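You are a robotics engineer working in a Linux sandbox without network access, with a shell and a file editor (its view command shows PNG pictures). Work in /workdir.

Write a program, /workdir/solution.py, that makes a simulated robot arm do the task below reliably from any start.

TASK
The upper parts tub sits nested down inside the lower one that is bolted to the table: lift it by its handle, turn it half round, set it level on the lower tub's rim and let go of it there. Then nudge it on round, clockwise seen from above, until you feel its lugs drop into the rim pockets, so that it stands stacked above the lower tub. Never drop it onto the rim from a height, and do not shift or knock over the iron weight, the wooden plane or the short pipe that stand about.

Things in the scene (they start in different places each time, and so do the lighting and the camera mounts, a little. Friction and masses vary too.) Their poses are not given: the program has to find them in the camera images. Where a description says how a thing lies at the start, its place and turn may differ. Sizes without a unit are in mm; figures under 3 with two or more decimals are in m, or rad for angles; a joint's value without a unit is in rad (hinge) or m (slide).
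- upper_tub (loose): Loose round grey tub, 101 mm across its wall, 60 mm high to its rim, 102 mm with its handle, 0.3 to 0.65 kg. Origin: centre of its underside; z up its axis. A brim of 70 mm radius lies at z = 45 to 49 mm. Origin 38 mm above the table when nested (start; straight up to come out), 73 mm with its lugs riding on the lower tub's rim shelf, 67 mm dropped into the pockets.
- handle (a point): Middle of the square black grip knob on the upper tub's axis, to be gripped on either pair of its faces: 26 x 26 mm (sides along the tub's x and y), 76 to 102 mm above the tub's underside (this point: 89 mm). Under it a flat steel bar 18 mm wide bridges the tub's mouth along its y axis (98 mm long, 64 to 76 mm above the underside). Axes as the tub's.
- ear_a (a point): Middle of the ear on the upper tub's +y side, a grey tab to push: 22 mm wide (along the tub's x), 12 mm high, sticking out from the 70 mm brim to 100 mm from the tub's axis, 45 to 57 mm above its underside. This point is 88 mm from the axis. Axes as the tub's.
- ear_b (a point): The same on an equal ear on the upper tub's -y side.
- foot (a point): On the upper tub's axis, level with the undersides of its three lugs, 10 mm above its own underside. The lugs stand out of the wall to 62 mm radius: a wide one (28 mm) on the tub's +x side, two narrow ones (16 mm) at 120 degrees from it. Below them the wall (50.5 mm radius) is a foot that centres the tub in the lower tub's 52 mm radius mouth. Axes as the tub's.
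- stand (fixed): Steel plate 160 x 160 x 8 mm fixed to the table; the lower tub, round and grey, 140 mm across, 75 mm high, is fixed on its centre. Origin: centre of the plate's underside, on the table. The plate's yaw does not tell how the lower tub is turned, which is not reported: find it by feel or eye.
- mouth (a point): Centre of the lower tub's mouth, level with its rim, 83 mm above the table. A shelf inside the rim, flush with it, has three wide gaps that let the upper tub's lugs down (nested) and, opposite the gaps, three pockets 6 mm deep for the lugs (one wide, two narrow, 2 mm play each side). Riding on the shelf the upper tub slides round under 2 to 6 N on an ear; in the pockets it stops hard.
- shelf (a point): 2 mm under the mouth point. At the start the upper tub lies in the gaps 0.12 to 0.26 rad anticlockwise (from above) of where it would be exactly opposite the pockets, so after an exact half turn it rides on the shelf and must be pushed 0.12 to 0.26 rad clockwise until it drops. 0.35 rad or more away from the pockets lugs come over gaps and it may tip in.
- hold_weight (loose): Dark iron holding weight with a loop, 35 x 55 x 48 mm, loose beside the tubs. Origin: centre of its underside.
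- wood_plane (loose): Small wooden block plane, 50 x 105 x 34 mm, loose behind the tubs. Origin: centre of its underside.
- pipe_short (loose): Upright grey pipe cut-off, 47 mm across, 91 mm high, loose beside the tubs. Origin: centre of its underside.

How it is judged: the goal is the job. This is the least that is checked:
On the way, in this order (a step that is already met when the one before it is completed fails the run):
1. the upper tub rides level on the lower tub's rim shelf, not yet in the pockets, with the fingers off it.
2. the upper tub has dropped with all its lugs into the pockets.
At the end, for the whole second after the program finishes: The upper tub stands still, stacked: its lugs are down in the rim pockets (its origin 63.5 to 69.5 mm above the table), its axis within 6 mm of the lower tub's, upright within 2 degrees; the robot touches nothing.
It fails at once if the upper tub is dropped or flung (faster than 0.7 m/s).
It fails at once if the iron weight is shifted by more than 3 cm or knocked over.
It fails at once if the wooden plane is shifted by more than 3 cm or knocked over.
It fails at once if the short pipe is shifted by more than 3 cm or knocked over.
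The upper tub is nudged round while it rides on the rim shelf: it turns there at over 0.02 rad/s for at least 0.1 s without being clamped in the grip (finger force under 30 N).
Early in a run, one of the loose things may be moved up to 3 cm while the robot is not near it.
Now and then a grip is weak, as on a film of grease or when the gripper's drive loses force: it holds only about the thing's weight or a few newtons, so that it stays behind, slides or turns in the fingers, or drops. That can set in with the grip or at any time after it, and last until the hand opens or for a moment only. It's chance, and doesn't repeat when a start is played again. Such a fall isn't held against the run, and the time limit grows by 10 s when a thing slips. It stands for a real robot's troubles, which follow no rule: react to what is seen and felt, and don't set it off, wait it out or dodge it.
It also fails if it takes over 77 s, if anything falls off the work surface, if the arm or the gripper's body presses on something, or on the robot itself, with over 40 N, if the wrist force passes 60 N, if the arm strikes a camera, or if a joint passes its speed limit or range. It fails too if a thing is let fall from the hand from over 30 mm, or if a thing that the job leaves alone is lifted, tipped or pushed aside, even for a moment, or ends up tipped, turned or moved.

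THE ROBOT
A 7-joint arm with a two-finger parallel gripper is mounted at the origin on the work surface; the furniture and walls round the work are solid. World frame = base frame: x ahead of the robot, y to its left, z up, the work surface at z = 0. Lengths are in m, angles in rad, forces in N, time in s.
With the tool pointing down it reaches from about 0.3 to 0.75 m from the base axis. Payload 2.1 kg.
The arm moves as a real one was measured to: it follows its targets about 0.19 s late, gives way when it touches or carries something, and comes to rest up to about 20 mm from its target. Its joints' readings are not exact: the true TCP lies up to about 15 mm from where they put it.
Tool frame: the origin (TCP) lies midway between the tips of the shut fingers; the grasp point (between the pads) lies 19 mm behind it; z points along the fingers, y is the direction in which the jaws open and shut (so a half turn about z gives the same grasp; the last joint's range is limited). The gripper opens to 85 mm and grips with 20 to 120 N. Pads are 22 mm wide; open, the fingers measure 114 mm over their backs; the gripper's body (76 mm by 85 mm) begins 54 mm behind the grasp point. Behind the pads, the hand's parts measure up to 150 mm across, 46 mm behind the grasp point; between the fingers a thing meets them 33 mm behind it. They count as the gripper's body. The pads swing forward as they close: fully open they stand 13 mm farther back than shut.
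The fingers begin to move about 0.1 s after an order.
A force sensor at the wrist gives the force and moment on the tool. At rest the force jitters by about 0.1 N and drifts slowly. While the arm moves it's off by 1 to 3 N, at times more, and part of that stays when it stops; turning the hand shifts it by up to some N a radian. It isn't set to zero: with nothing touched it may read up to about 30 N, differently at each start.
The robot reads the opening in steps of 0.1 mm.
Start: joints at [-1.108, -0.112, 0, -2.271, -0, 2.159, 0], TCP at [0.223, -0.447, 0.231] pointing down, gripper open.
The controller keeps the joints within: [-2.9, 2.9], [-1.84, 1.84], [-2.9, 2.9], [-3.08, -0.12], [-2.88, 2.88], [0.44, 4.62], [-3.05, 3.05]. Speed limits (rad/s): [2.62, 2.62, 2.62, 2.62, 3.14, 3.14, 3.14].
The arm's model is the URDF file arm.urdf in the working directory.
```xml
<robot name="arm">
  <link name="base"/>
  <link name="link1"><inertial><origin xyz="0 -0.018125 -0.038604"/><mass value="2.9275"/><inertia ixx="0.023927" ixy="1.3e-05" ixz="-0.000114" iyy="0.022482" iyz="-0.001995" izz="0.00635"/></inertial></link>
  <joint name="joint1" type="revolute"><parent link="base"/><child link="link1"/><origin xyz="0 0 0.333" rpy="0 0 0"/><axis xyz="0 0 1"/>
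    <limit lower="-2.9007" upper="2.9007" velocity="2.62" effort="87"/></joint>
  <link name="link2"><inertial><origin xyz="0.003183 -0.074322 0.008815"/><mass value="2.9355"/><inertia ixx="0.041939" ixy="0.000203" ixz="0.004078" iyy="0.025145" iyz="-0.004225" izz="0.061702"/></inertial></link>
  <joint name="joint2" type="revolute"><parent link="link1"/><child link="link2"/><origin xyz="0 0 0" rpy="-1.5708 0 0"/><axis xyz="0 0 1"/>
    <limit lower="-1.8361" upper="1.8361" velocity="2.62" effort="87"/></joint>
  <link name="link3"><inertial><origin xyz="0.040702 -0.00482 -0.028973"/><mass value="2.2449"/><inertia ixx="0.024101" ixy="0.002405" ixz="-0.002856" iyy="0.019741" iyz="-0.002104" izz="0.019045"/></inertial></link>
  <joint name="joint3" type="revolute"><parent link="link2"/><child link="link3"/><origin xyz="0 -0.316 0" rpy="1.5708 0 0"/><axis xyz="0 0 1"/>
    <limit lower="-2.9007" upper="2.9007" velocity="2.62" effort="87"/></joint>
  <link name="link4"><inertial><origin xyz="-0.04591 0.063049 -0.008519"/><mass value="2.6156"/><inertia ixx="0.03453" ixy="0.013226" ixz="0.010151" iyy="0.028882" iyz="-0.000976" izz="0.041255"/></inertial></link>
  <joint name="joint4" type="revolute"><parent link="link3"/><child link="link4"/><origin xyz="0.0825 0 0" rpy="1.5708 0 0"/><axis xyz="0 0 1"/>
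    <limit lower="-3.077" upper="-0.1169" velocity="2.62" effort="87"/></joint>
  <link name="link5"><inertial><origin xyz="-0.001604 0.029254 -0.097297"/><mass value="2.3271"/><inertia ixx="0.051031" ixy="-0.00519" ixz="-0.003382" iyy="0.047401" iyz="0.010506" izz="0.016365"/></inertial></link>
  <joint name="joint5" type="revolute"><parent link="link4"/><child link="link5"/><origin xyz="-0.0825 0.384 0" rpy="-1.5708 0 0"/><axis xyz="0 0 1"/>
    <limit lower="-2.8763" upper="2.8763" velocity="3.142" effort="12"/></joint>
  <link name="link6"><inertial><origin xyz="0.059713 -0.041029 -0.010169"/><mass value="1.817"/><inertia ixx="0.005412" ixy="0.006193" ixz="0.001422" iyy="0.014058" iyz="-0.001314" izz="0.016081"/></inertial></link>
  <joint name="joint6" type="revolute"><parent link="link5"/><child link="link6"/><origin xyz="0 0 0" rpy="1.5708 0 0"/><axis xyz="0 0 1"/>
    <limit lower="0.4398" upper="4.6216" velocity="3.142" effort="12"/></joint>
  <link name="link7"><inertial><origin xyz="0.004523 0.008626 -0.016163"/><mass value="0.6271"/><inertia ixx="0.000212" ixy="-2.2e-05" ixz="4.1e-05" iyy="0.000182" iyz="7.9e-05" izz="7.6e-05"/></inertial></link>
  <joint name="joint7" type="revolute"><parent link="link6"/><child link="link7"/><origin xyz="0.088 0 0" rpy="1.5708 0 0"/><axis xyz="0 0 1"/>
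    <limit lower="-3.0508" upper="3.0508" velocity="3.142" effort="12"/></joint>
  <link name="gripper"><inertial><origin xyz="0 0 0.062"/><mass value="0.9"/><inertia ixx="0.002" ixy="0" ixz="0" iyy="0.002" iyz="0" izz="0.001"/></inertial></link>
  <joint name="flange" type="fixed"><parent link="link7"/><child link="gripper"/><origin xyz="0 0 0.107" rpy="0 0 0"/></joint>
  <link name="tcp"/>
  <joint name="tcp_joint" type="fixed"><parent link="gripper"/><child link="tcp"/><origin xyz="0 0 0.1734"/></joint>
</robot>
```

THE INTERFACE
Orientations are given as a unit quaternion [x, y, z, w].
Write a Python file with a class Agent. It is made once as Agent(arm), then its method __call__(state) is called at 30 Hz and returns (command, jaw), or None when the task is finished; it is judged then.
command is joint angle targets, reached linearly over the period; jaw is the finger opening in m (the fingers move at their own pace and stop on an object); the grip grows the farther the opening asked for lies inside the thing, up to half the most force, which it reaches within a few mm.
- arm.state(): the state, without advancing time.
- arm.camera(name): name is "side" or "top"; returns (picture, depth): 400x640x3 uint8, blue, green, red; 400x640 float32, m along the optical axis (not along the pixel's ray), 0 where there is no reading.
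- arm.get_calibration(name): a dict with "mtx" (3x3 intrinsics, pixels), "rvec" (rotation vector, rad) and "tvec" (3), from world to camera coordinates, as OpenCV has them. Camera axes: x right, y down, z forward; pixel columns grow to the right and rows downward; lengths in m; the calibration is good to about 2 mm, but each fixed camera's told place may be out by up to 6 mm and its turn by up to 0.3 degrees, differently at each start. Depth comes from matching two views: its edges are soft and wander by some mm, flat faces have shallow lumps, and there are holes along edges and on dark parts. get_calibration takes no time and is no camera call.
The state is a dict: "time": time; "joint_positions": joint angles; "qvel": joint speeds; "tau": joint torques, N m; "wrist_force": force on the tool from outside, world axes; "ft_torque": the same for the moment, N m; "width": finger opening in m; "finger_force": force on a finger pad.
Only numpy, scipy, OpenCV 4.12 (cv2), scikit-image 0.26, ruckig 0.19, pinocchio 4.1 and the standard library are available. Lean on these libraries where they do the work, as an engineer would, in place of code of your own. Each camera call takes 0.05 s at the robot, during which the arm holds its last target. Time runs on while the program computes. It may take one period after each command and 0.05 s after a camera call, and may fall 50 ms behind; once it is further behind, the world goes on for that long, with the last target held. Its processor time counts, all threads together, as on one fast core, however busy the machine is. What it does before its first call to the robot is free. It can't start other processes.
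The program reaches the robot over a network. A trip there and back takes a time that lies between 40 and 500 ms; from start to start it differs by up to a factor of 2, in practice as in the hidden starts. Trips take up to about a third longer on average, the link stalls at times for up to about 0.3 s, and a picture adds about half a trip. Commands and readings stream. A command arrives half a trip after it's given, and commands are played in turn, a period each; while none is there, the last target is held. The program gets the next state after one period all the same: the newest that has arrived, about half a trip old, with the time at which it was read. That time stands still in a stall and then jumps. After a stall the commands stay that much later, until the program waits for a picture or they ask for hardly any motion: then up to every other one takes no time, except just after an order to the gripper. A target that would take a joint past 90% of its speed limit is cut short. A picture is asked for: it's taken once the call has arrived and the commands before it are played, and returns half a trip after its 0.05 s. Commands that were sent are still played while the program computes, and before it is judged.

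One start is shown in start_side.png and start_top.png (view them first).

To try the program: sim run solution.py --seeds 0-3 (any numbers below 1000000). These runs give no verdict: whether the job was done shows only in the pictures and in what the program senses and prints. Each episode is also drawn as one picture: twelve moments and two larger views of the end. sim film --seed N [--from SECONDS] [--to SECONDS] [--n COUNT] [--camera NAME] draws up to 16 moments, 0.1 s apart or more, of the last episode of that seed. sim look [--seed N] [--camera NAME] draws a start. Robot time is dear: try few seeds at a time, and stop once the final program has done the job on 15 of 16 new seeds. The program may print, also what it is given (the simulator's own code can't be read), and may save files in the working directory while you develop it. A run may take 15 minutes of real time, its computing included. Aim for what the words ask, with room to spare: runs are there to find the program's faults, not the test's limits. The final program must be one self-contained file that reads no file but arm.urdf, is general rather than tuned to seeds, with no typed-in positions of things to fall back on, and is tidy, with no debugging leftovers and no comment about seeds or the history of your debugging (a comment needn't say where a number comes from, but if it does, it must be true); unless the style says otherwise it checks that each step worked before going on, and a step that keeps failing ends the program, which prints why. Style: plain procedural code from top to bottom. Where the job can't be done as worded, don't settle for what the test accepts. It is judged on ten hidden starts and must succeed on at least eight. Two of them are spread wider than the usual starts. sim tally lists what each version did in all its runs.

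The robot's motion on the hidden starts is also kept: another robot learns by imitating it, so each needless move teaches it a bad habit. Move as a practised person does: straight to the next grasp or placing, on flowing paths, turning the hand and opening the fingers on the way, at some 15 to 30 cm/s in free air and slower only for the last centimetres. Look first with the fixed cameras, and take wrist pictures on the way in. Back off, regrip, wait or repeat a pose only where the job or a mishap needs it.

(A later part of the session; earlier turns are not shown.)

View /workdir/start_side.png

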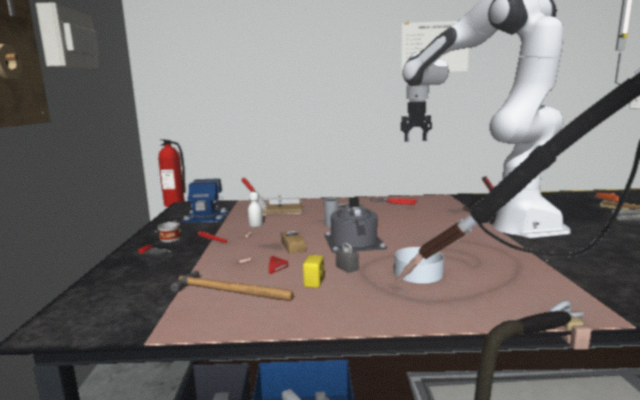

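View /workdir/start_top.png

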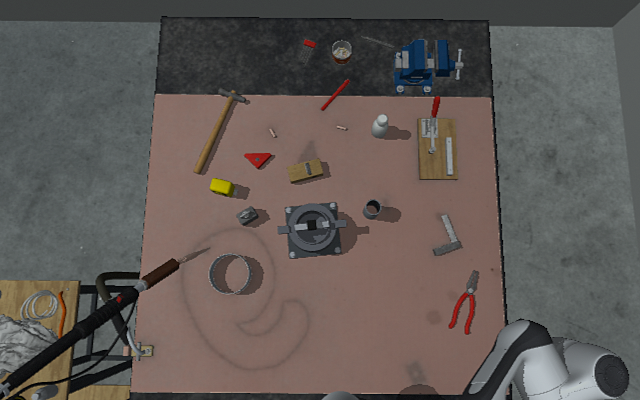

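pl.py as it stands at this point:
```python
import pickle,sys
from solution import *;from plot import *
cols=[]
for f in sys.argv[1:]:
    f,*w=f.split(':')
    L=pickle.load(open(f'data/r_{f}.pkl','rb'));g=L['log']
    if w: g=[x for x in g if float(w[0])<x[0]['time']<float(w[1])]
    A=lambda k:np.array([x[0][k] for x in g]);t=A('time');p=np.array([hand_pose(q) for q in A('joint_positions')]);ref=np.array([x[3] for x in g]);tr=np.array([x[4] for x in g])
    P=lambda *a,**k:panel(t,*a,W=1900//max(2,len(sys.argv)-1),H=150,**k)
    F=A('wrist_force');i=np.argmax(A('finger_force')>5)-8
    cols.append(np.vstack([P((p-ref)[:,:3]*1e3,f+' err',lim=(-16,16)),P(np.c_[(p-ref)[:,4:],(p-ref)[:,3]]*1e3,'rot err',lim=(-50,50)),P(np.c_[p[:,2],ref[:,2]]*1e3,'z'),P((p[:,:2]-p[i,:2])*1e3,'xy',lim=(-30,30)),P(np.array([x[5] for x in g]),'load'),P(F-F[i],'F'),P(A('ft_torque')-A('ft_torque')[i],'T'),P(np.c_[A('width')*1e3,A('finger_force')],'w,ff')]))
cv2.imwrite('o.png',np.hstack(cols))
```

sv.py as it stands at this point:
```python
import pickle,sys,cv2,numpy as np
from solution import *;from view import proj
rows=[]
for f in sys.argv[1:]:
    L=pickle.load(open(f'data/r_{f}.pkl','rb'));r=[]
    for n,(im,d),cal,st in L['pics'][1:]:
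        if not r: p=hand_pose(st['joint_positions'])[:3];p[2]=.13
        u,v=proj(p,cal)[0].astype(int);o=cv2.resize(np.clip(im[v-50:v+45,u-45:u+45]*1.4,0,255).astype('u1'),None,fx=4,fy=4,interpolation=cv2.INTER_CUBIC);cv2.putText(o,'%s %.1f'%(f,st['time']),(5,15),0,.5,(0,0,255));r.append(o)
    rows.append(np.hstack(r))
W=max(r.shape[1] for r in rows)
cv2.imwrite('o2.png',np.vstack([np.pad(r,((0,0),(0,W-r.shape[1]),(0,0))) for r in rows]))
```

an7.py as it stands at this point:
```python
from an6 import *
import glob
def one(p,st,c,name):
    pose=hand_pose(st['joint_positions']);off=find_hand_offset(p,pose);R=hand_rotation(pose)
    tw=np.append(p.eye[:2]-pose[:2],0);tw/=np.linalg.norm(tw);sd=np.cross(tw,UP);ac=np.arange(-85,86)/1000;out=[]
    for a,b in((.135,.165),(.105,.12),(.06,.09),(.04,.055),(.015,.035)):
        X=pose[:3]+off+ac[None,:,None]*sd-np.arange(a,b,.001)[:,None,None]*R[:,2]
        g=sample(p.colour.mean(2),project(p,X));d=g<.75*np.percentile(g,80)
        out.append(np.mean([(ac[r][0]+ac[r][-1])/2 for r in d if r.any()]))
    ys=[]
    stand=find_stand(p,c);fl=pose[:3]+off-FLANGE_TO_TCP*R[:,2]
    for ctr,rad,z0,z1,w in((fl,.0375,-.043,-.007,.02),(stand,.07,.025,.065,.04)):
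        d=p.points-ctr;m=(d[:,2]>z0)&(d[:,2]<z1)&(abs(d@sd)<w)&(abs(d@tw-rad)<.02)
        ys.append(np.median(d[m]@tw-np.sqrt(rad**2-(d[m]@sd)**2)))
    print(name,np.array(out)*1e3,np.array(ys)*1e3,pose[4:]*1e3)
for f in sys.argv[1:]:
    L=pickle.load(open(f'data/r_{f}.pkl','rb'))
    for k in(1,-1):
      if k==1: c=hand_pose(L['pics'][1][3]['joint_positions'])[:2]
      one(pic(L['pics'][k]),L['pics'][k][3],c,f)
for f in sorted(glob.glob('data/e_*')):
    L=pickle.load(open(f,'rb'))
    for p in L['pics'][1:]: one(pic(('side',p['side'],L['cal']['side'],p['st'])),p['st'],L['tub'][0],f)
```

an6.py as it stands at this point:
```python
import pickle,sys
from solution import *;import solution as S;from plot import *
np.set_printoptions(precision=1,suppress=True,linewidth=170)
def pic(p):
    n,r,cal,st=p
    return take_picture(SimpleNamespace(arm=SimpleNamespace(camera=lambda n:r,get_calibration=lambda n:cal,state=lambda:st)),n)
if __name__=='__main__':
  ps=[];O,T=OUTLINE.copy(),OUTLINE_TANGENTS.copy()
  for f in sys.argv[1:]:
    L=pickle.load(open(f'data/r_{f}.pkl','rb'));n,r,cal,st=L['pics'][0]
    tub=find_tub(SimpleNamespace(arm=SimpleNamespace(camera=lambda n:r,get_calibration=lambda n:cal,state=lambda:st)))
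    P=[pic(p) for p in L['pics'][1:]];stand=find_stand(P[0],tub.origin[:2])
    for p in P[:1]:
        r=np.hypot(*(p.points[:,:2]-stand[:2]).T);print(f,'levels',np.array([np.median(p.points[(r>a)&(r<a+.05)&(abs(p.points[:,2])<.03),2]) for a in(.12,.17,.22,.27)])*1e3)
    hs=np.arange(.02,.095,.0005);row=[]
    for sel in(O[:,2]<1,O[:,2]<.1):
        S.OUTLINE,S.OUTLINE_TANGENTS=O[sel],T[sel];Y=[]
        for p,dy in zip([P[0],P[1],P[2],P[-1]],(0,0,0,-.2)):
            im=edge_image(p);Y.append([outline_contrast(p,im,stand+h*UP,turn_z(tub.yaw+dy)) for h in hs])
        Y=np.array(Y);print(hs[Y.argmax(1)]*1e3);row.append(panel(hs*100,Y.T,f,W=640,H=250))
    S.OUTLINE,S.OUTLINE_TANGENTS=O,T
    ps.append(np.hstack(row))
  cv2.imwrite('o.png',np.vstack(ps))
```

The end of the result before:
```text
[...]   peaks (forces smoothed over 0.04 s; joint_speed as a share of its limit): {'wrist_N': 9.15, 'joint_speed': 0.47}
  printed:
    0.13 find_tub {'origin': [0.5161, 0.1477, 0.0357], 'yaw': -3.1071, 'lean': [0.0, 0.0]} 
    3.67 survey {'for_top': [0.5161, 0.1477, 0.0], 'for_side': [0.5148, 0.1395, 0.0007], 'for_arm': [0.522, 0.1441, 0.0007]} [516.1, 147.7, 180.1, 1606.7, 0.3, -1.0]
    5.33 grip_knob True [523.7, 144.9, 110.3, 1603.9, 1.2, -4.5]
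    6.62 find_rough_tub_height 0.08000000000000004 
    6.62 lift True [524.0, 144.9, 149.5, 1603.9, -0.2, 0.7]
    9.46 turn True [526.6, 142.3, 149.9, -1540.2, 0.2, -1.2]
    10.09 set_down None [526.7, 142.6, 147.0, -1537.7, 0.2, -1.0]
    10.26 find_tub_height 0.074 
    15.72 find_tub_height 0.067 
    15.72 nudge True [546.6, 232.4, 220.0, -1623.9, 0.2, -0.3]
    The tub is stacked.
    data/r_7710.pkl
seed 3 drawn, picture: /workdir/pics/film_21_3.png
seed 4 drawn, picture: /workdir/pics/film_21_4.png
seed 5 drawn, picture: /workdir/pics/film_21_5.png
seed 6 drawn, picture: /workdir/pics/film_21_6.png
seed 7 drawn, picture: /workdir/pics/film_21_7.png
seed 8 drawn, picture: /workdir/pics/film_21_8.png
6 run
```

```bash
cd /workdir; python3 pl.py 8135 4844 5616;python3 sv.py 8135 4844 5616 7710
```

View /workdir/o.png

View /workdir/o2.png

View /workdir/pics/film_21_8.png

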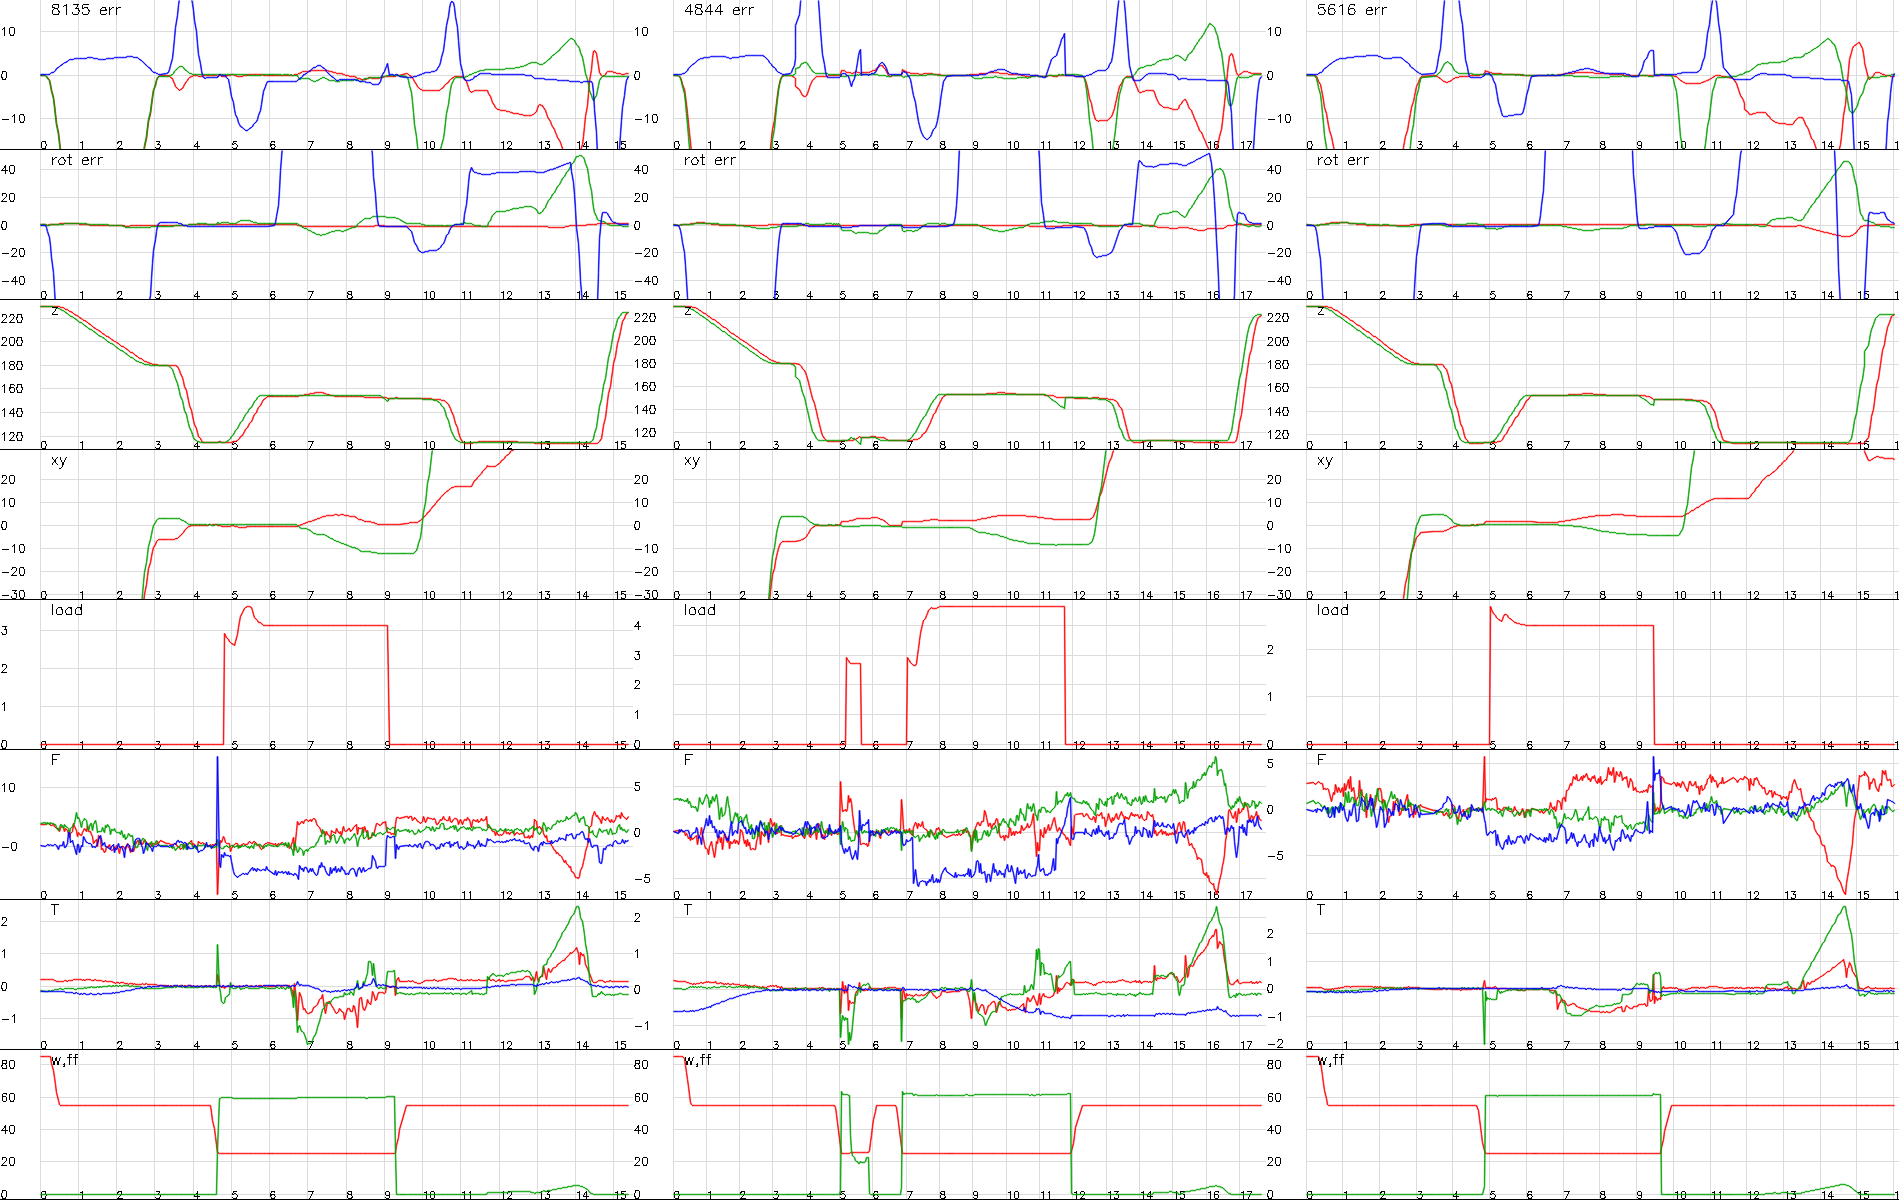

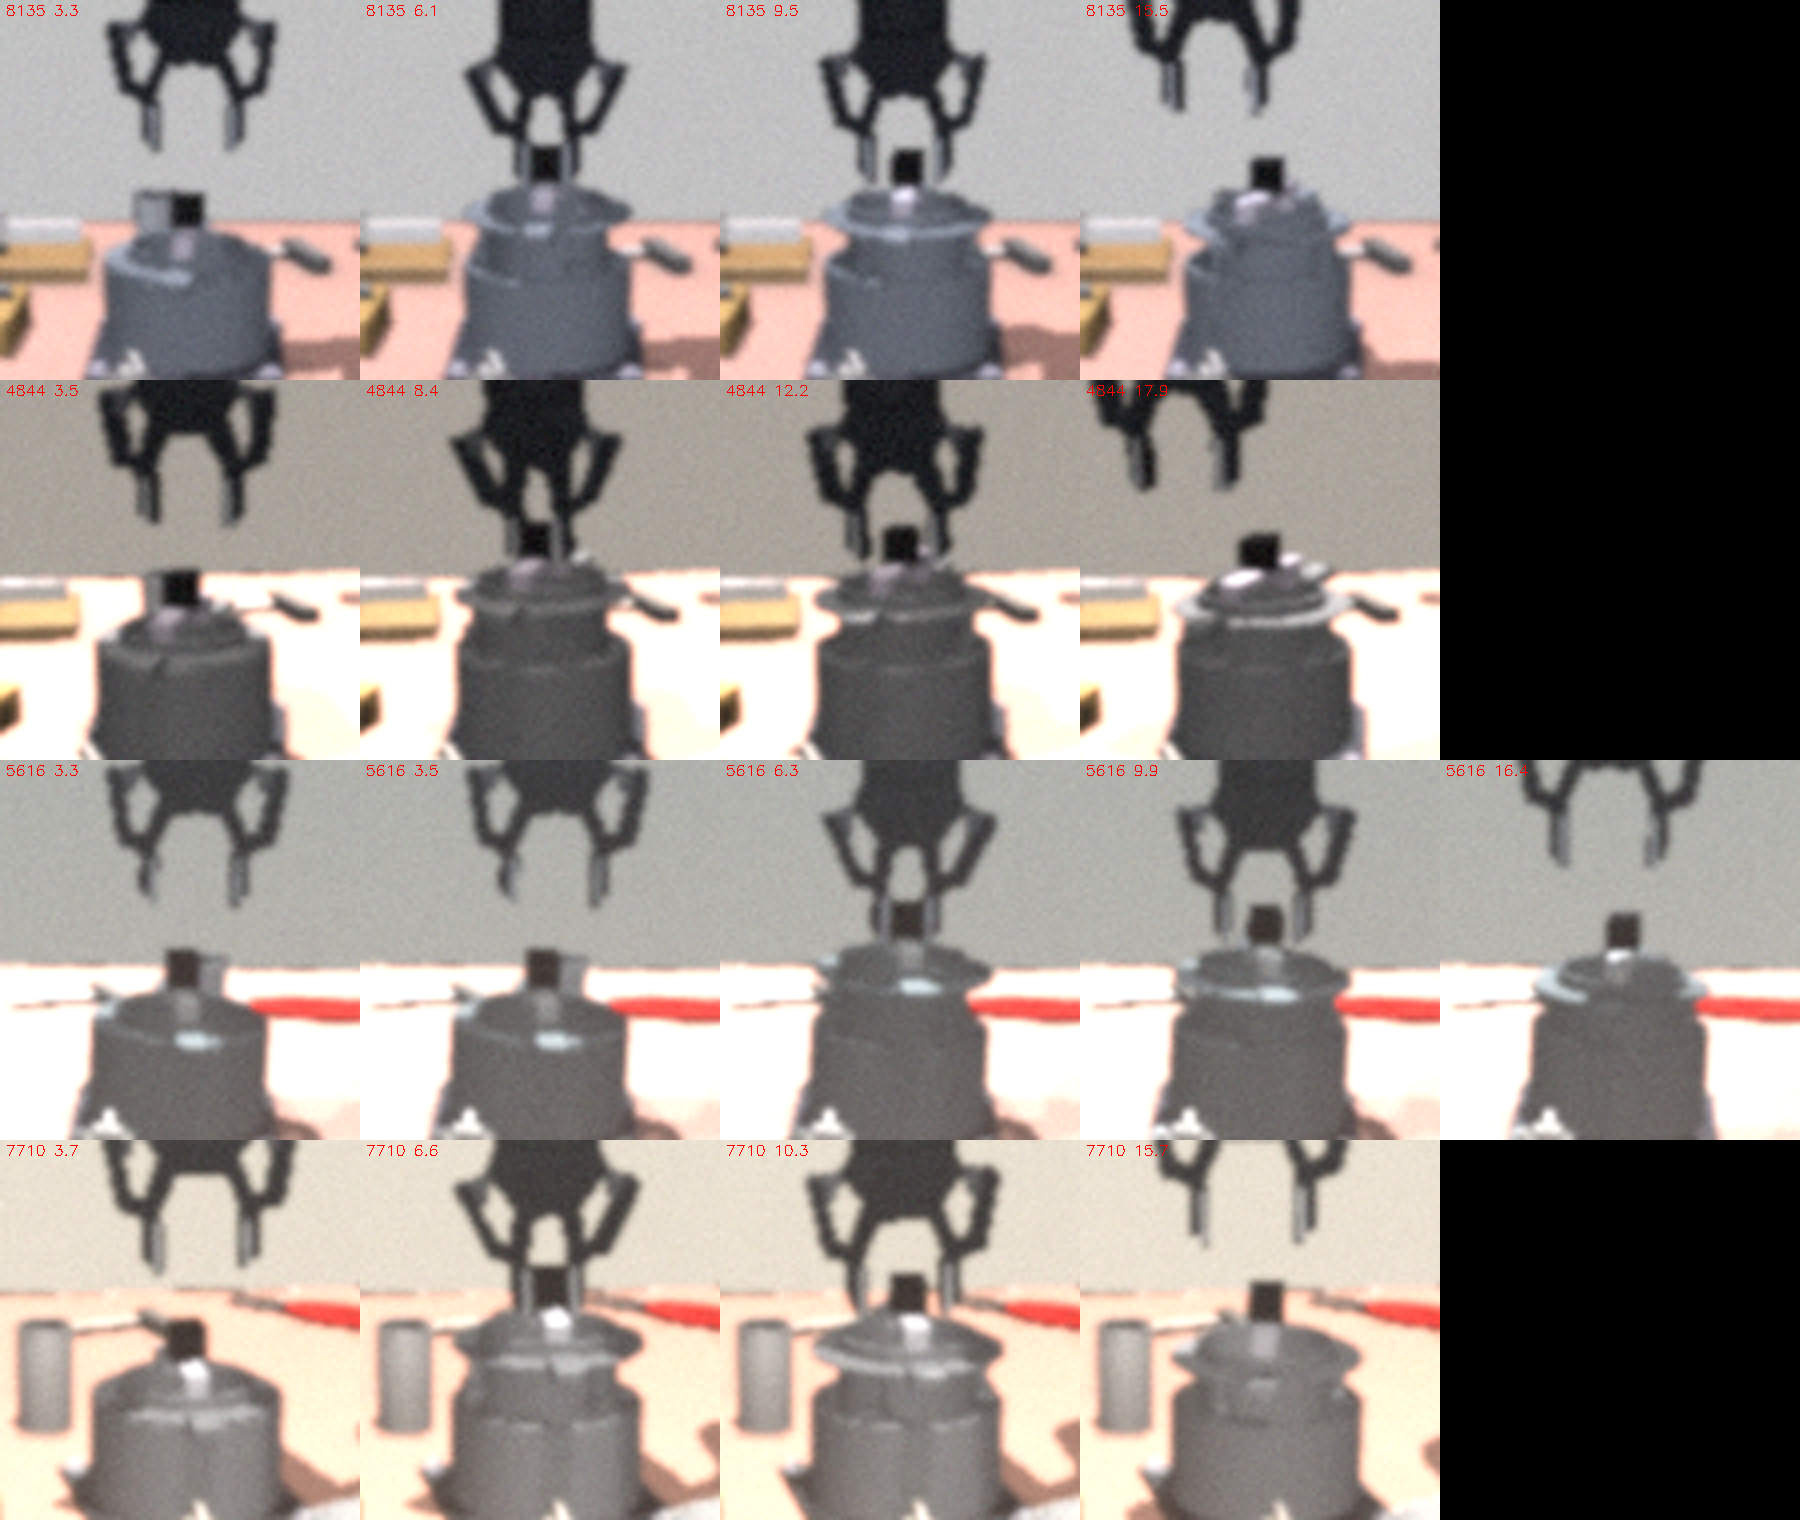

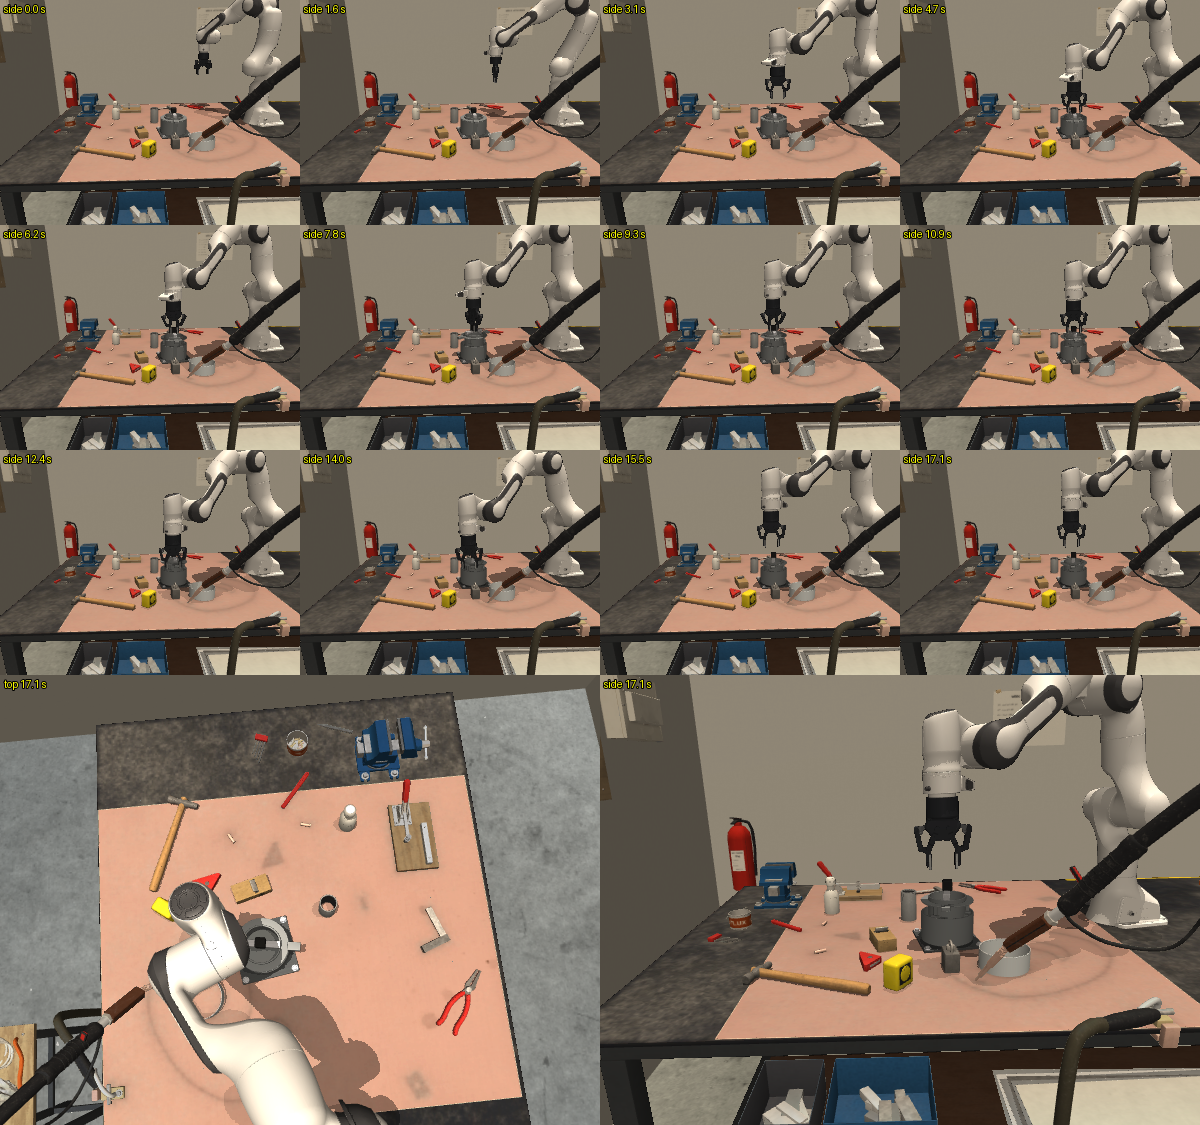

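```bash
cd /workdir; python3 an7.py 6694 4434 4844 8135 7710 | head -10; cat > an8.py <<'E'
from an6 import *
for f in '2471 2889 7176 6694 4434 4844 8135 5616 7710'.split():
    L=pickle.load(open(f'data/r_{f}.pkl','rb'));g=L['log']
    tau=np.array([x[0]['tau'][6] for x in g if x[0]['finger_force']>40]);
    p=pic(L['pics'][0]);c=find_ring(p.points);P=p.points-[0,0,table_level(p.points,c)];d=np.hypot(*(P[:,:2]-c).T);H=P[(d>.115)&(P[:,2]>.075)&(P[:,2]<.3)]
    o=[]
    for s in(1,-1):
        dd=np.hypot(*(H[:,:2]-c-[0,s*.09]).T);i=np.argsort(dd)[5];o+=[dd[i]*1e3,H[i]*1e3]
    print(f,'tau7 %.2f'%abs(tau).max(),c*1e3,*o)
    if f=='5616':
        for k in(1,2):
            s=pic(L['pics'][k]);pose=hand_pose(L['pics'][k][3]['joint_positions']);print(find_stand(s,c),find_hand_offset(s,pose))
            fl=pose[:3]+[0,0,.1734];print((np.linalg.norm(s.points-fl+[0,-.03,.03],axis=1)<.03).sum())
    s=pic(L['pics'][1]);fl=hand_pose(L['pics'][1][3]['joint_positions'])[:3]+[0,0,.17];d=s.points-fl
    for a,b in((-.045,-.007),(0,.02),(.02,.06)):
        m=(d[:,2]>a)&(d[:,2]<b)&(np.hypot(*d[:,:2].T)<.06);print('   ',m.sum(),end='')
    print()
E
python3 an8.py
```

```text
6694 [ 0.3 -3.2 -1.1 -1.1 -1.7] [0.2 1. ] [0.  0.1]
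6694 [-0.  -2.3 -1.1 -1.9 -1.7] [0.  0.9] [ 0.1 -0.7]
4434 [ 0.2  0.2 -2.6 -4.3 -3.3] [ 0.3 -0.6] [ 0.1 -0.9]
4434 [ 0.   0.5 -2.5 -4.4 -3.9] [0.3 0. ] [ 1.1 -0.1]
4844 [ 0.1  0.1 -2.  -3.1 -3. ] [-0.3  0.2] [ 0.1 -0.9]
4844 [-0.1 -0.2 -2.5 -4.2 -3.7] [ 0.1 -0.1] [ 0.1 -0.2]
8135 [ 0.   0.2  0.7  0.1 -0.1] [-0.2 -0.2] [-0.1 -0.9]
8135 [ 0.1 -1.  -1.4 -2.1 -1.9] [-0.2 -0.3] [ 0.8 -0.2]
7710 [-0.1 -4.8 -1.6  0.1 -3.5] [-0.5  0.6] [ 0.3 -1. ]
7710 [ 0.1 -4.5 -1.6 -0.7 -3.5] [-0.1  0.2] [ 0.2 -0.3]
2471 tau7 0.57 [550.5  46.5] 325.8614679308292 [448.  445.8  81.3] 305.3702412121012 [ 849.8 -104.2  105.1]
    286    109    324
2889 tau7 0.56 [559.5  40.5] 344.0756935451348 [444.6 454.8  75.5] 286.2100308300933 [ 840.  -106.2   94.1]
    244    92    294
7176 tau7 0.62 [526.5 -13.5] 372.6153958623288 [453.3 441.9  75.9] 322.1089138905539 [ 848.4 -114.6   79.8]
    232    136    326
6694 tau7 0.59 [457.5   1.5] 348.79313652041895 [444.6 440.1  85.7] 360.01999491979893 [112.5  14.3 294. ]
    231    108    225
4434 tau7 0.57 [568.5  46.5] 336.52770802538504 [441.3 448.1  80.6] 283.25735722436593 [ 843.1 -113.   109.5]
    296    131    367
4844 tau7 0.58 [610.5  49.5] 340.10949874973124 [ 846.1 -105.8   77.3] 242.5280640747956 [ 842.6 -110.9   86.1]
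    288    148    382
8135 tau7 0.60 [610.5 -46.5] 283.2838277253709 [ 848.7 -109.9   77.3] 233.8434171405981 [ 843.4 -115.4   83.4]
    242    70    132
5616 tau7 0.58 [469.5  25.5] 326.5890546418769 [448.4 441.4  85.5] 377.7562648279083 [ 843.7 -116.3   79.9]
[ 0.5  0.  -0. ] None
299
[ 0.5  0.  -0. ] [-0.  0. -0.]
293
    300    96    251
7710 tau7 0.58 [514.5 148.5] 213.5378554603667 [448.4 441.6  79.1] 376.41351121764194 [ 846.5 -118.9   97.4]
    339    144    348
```

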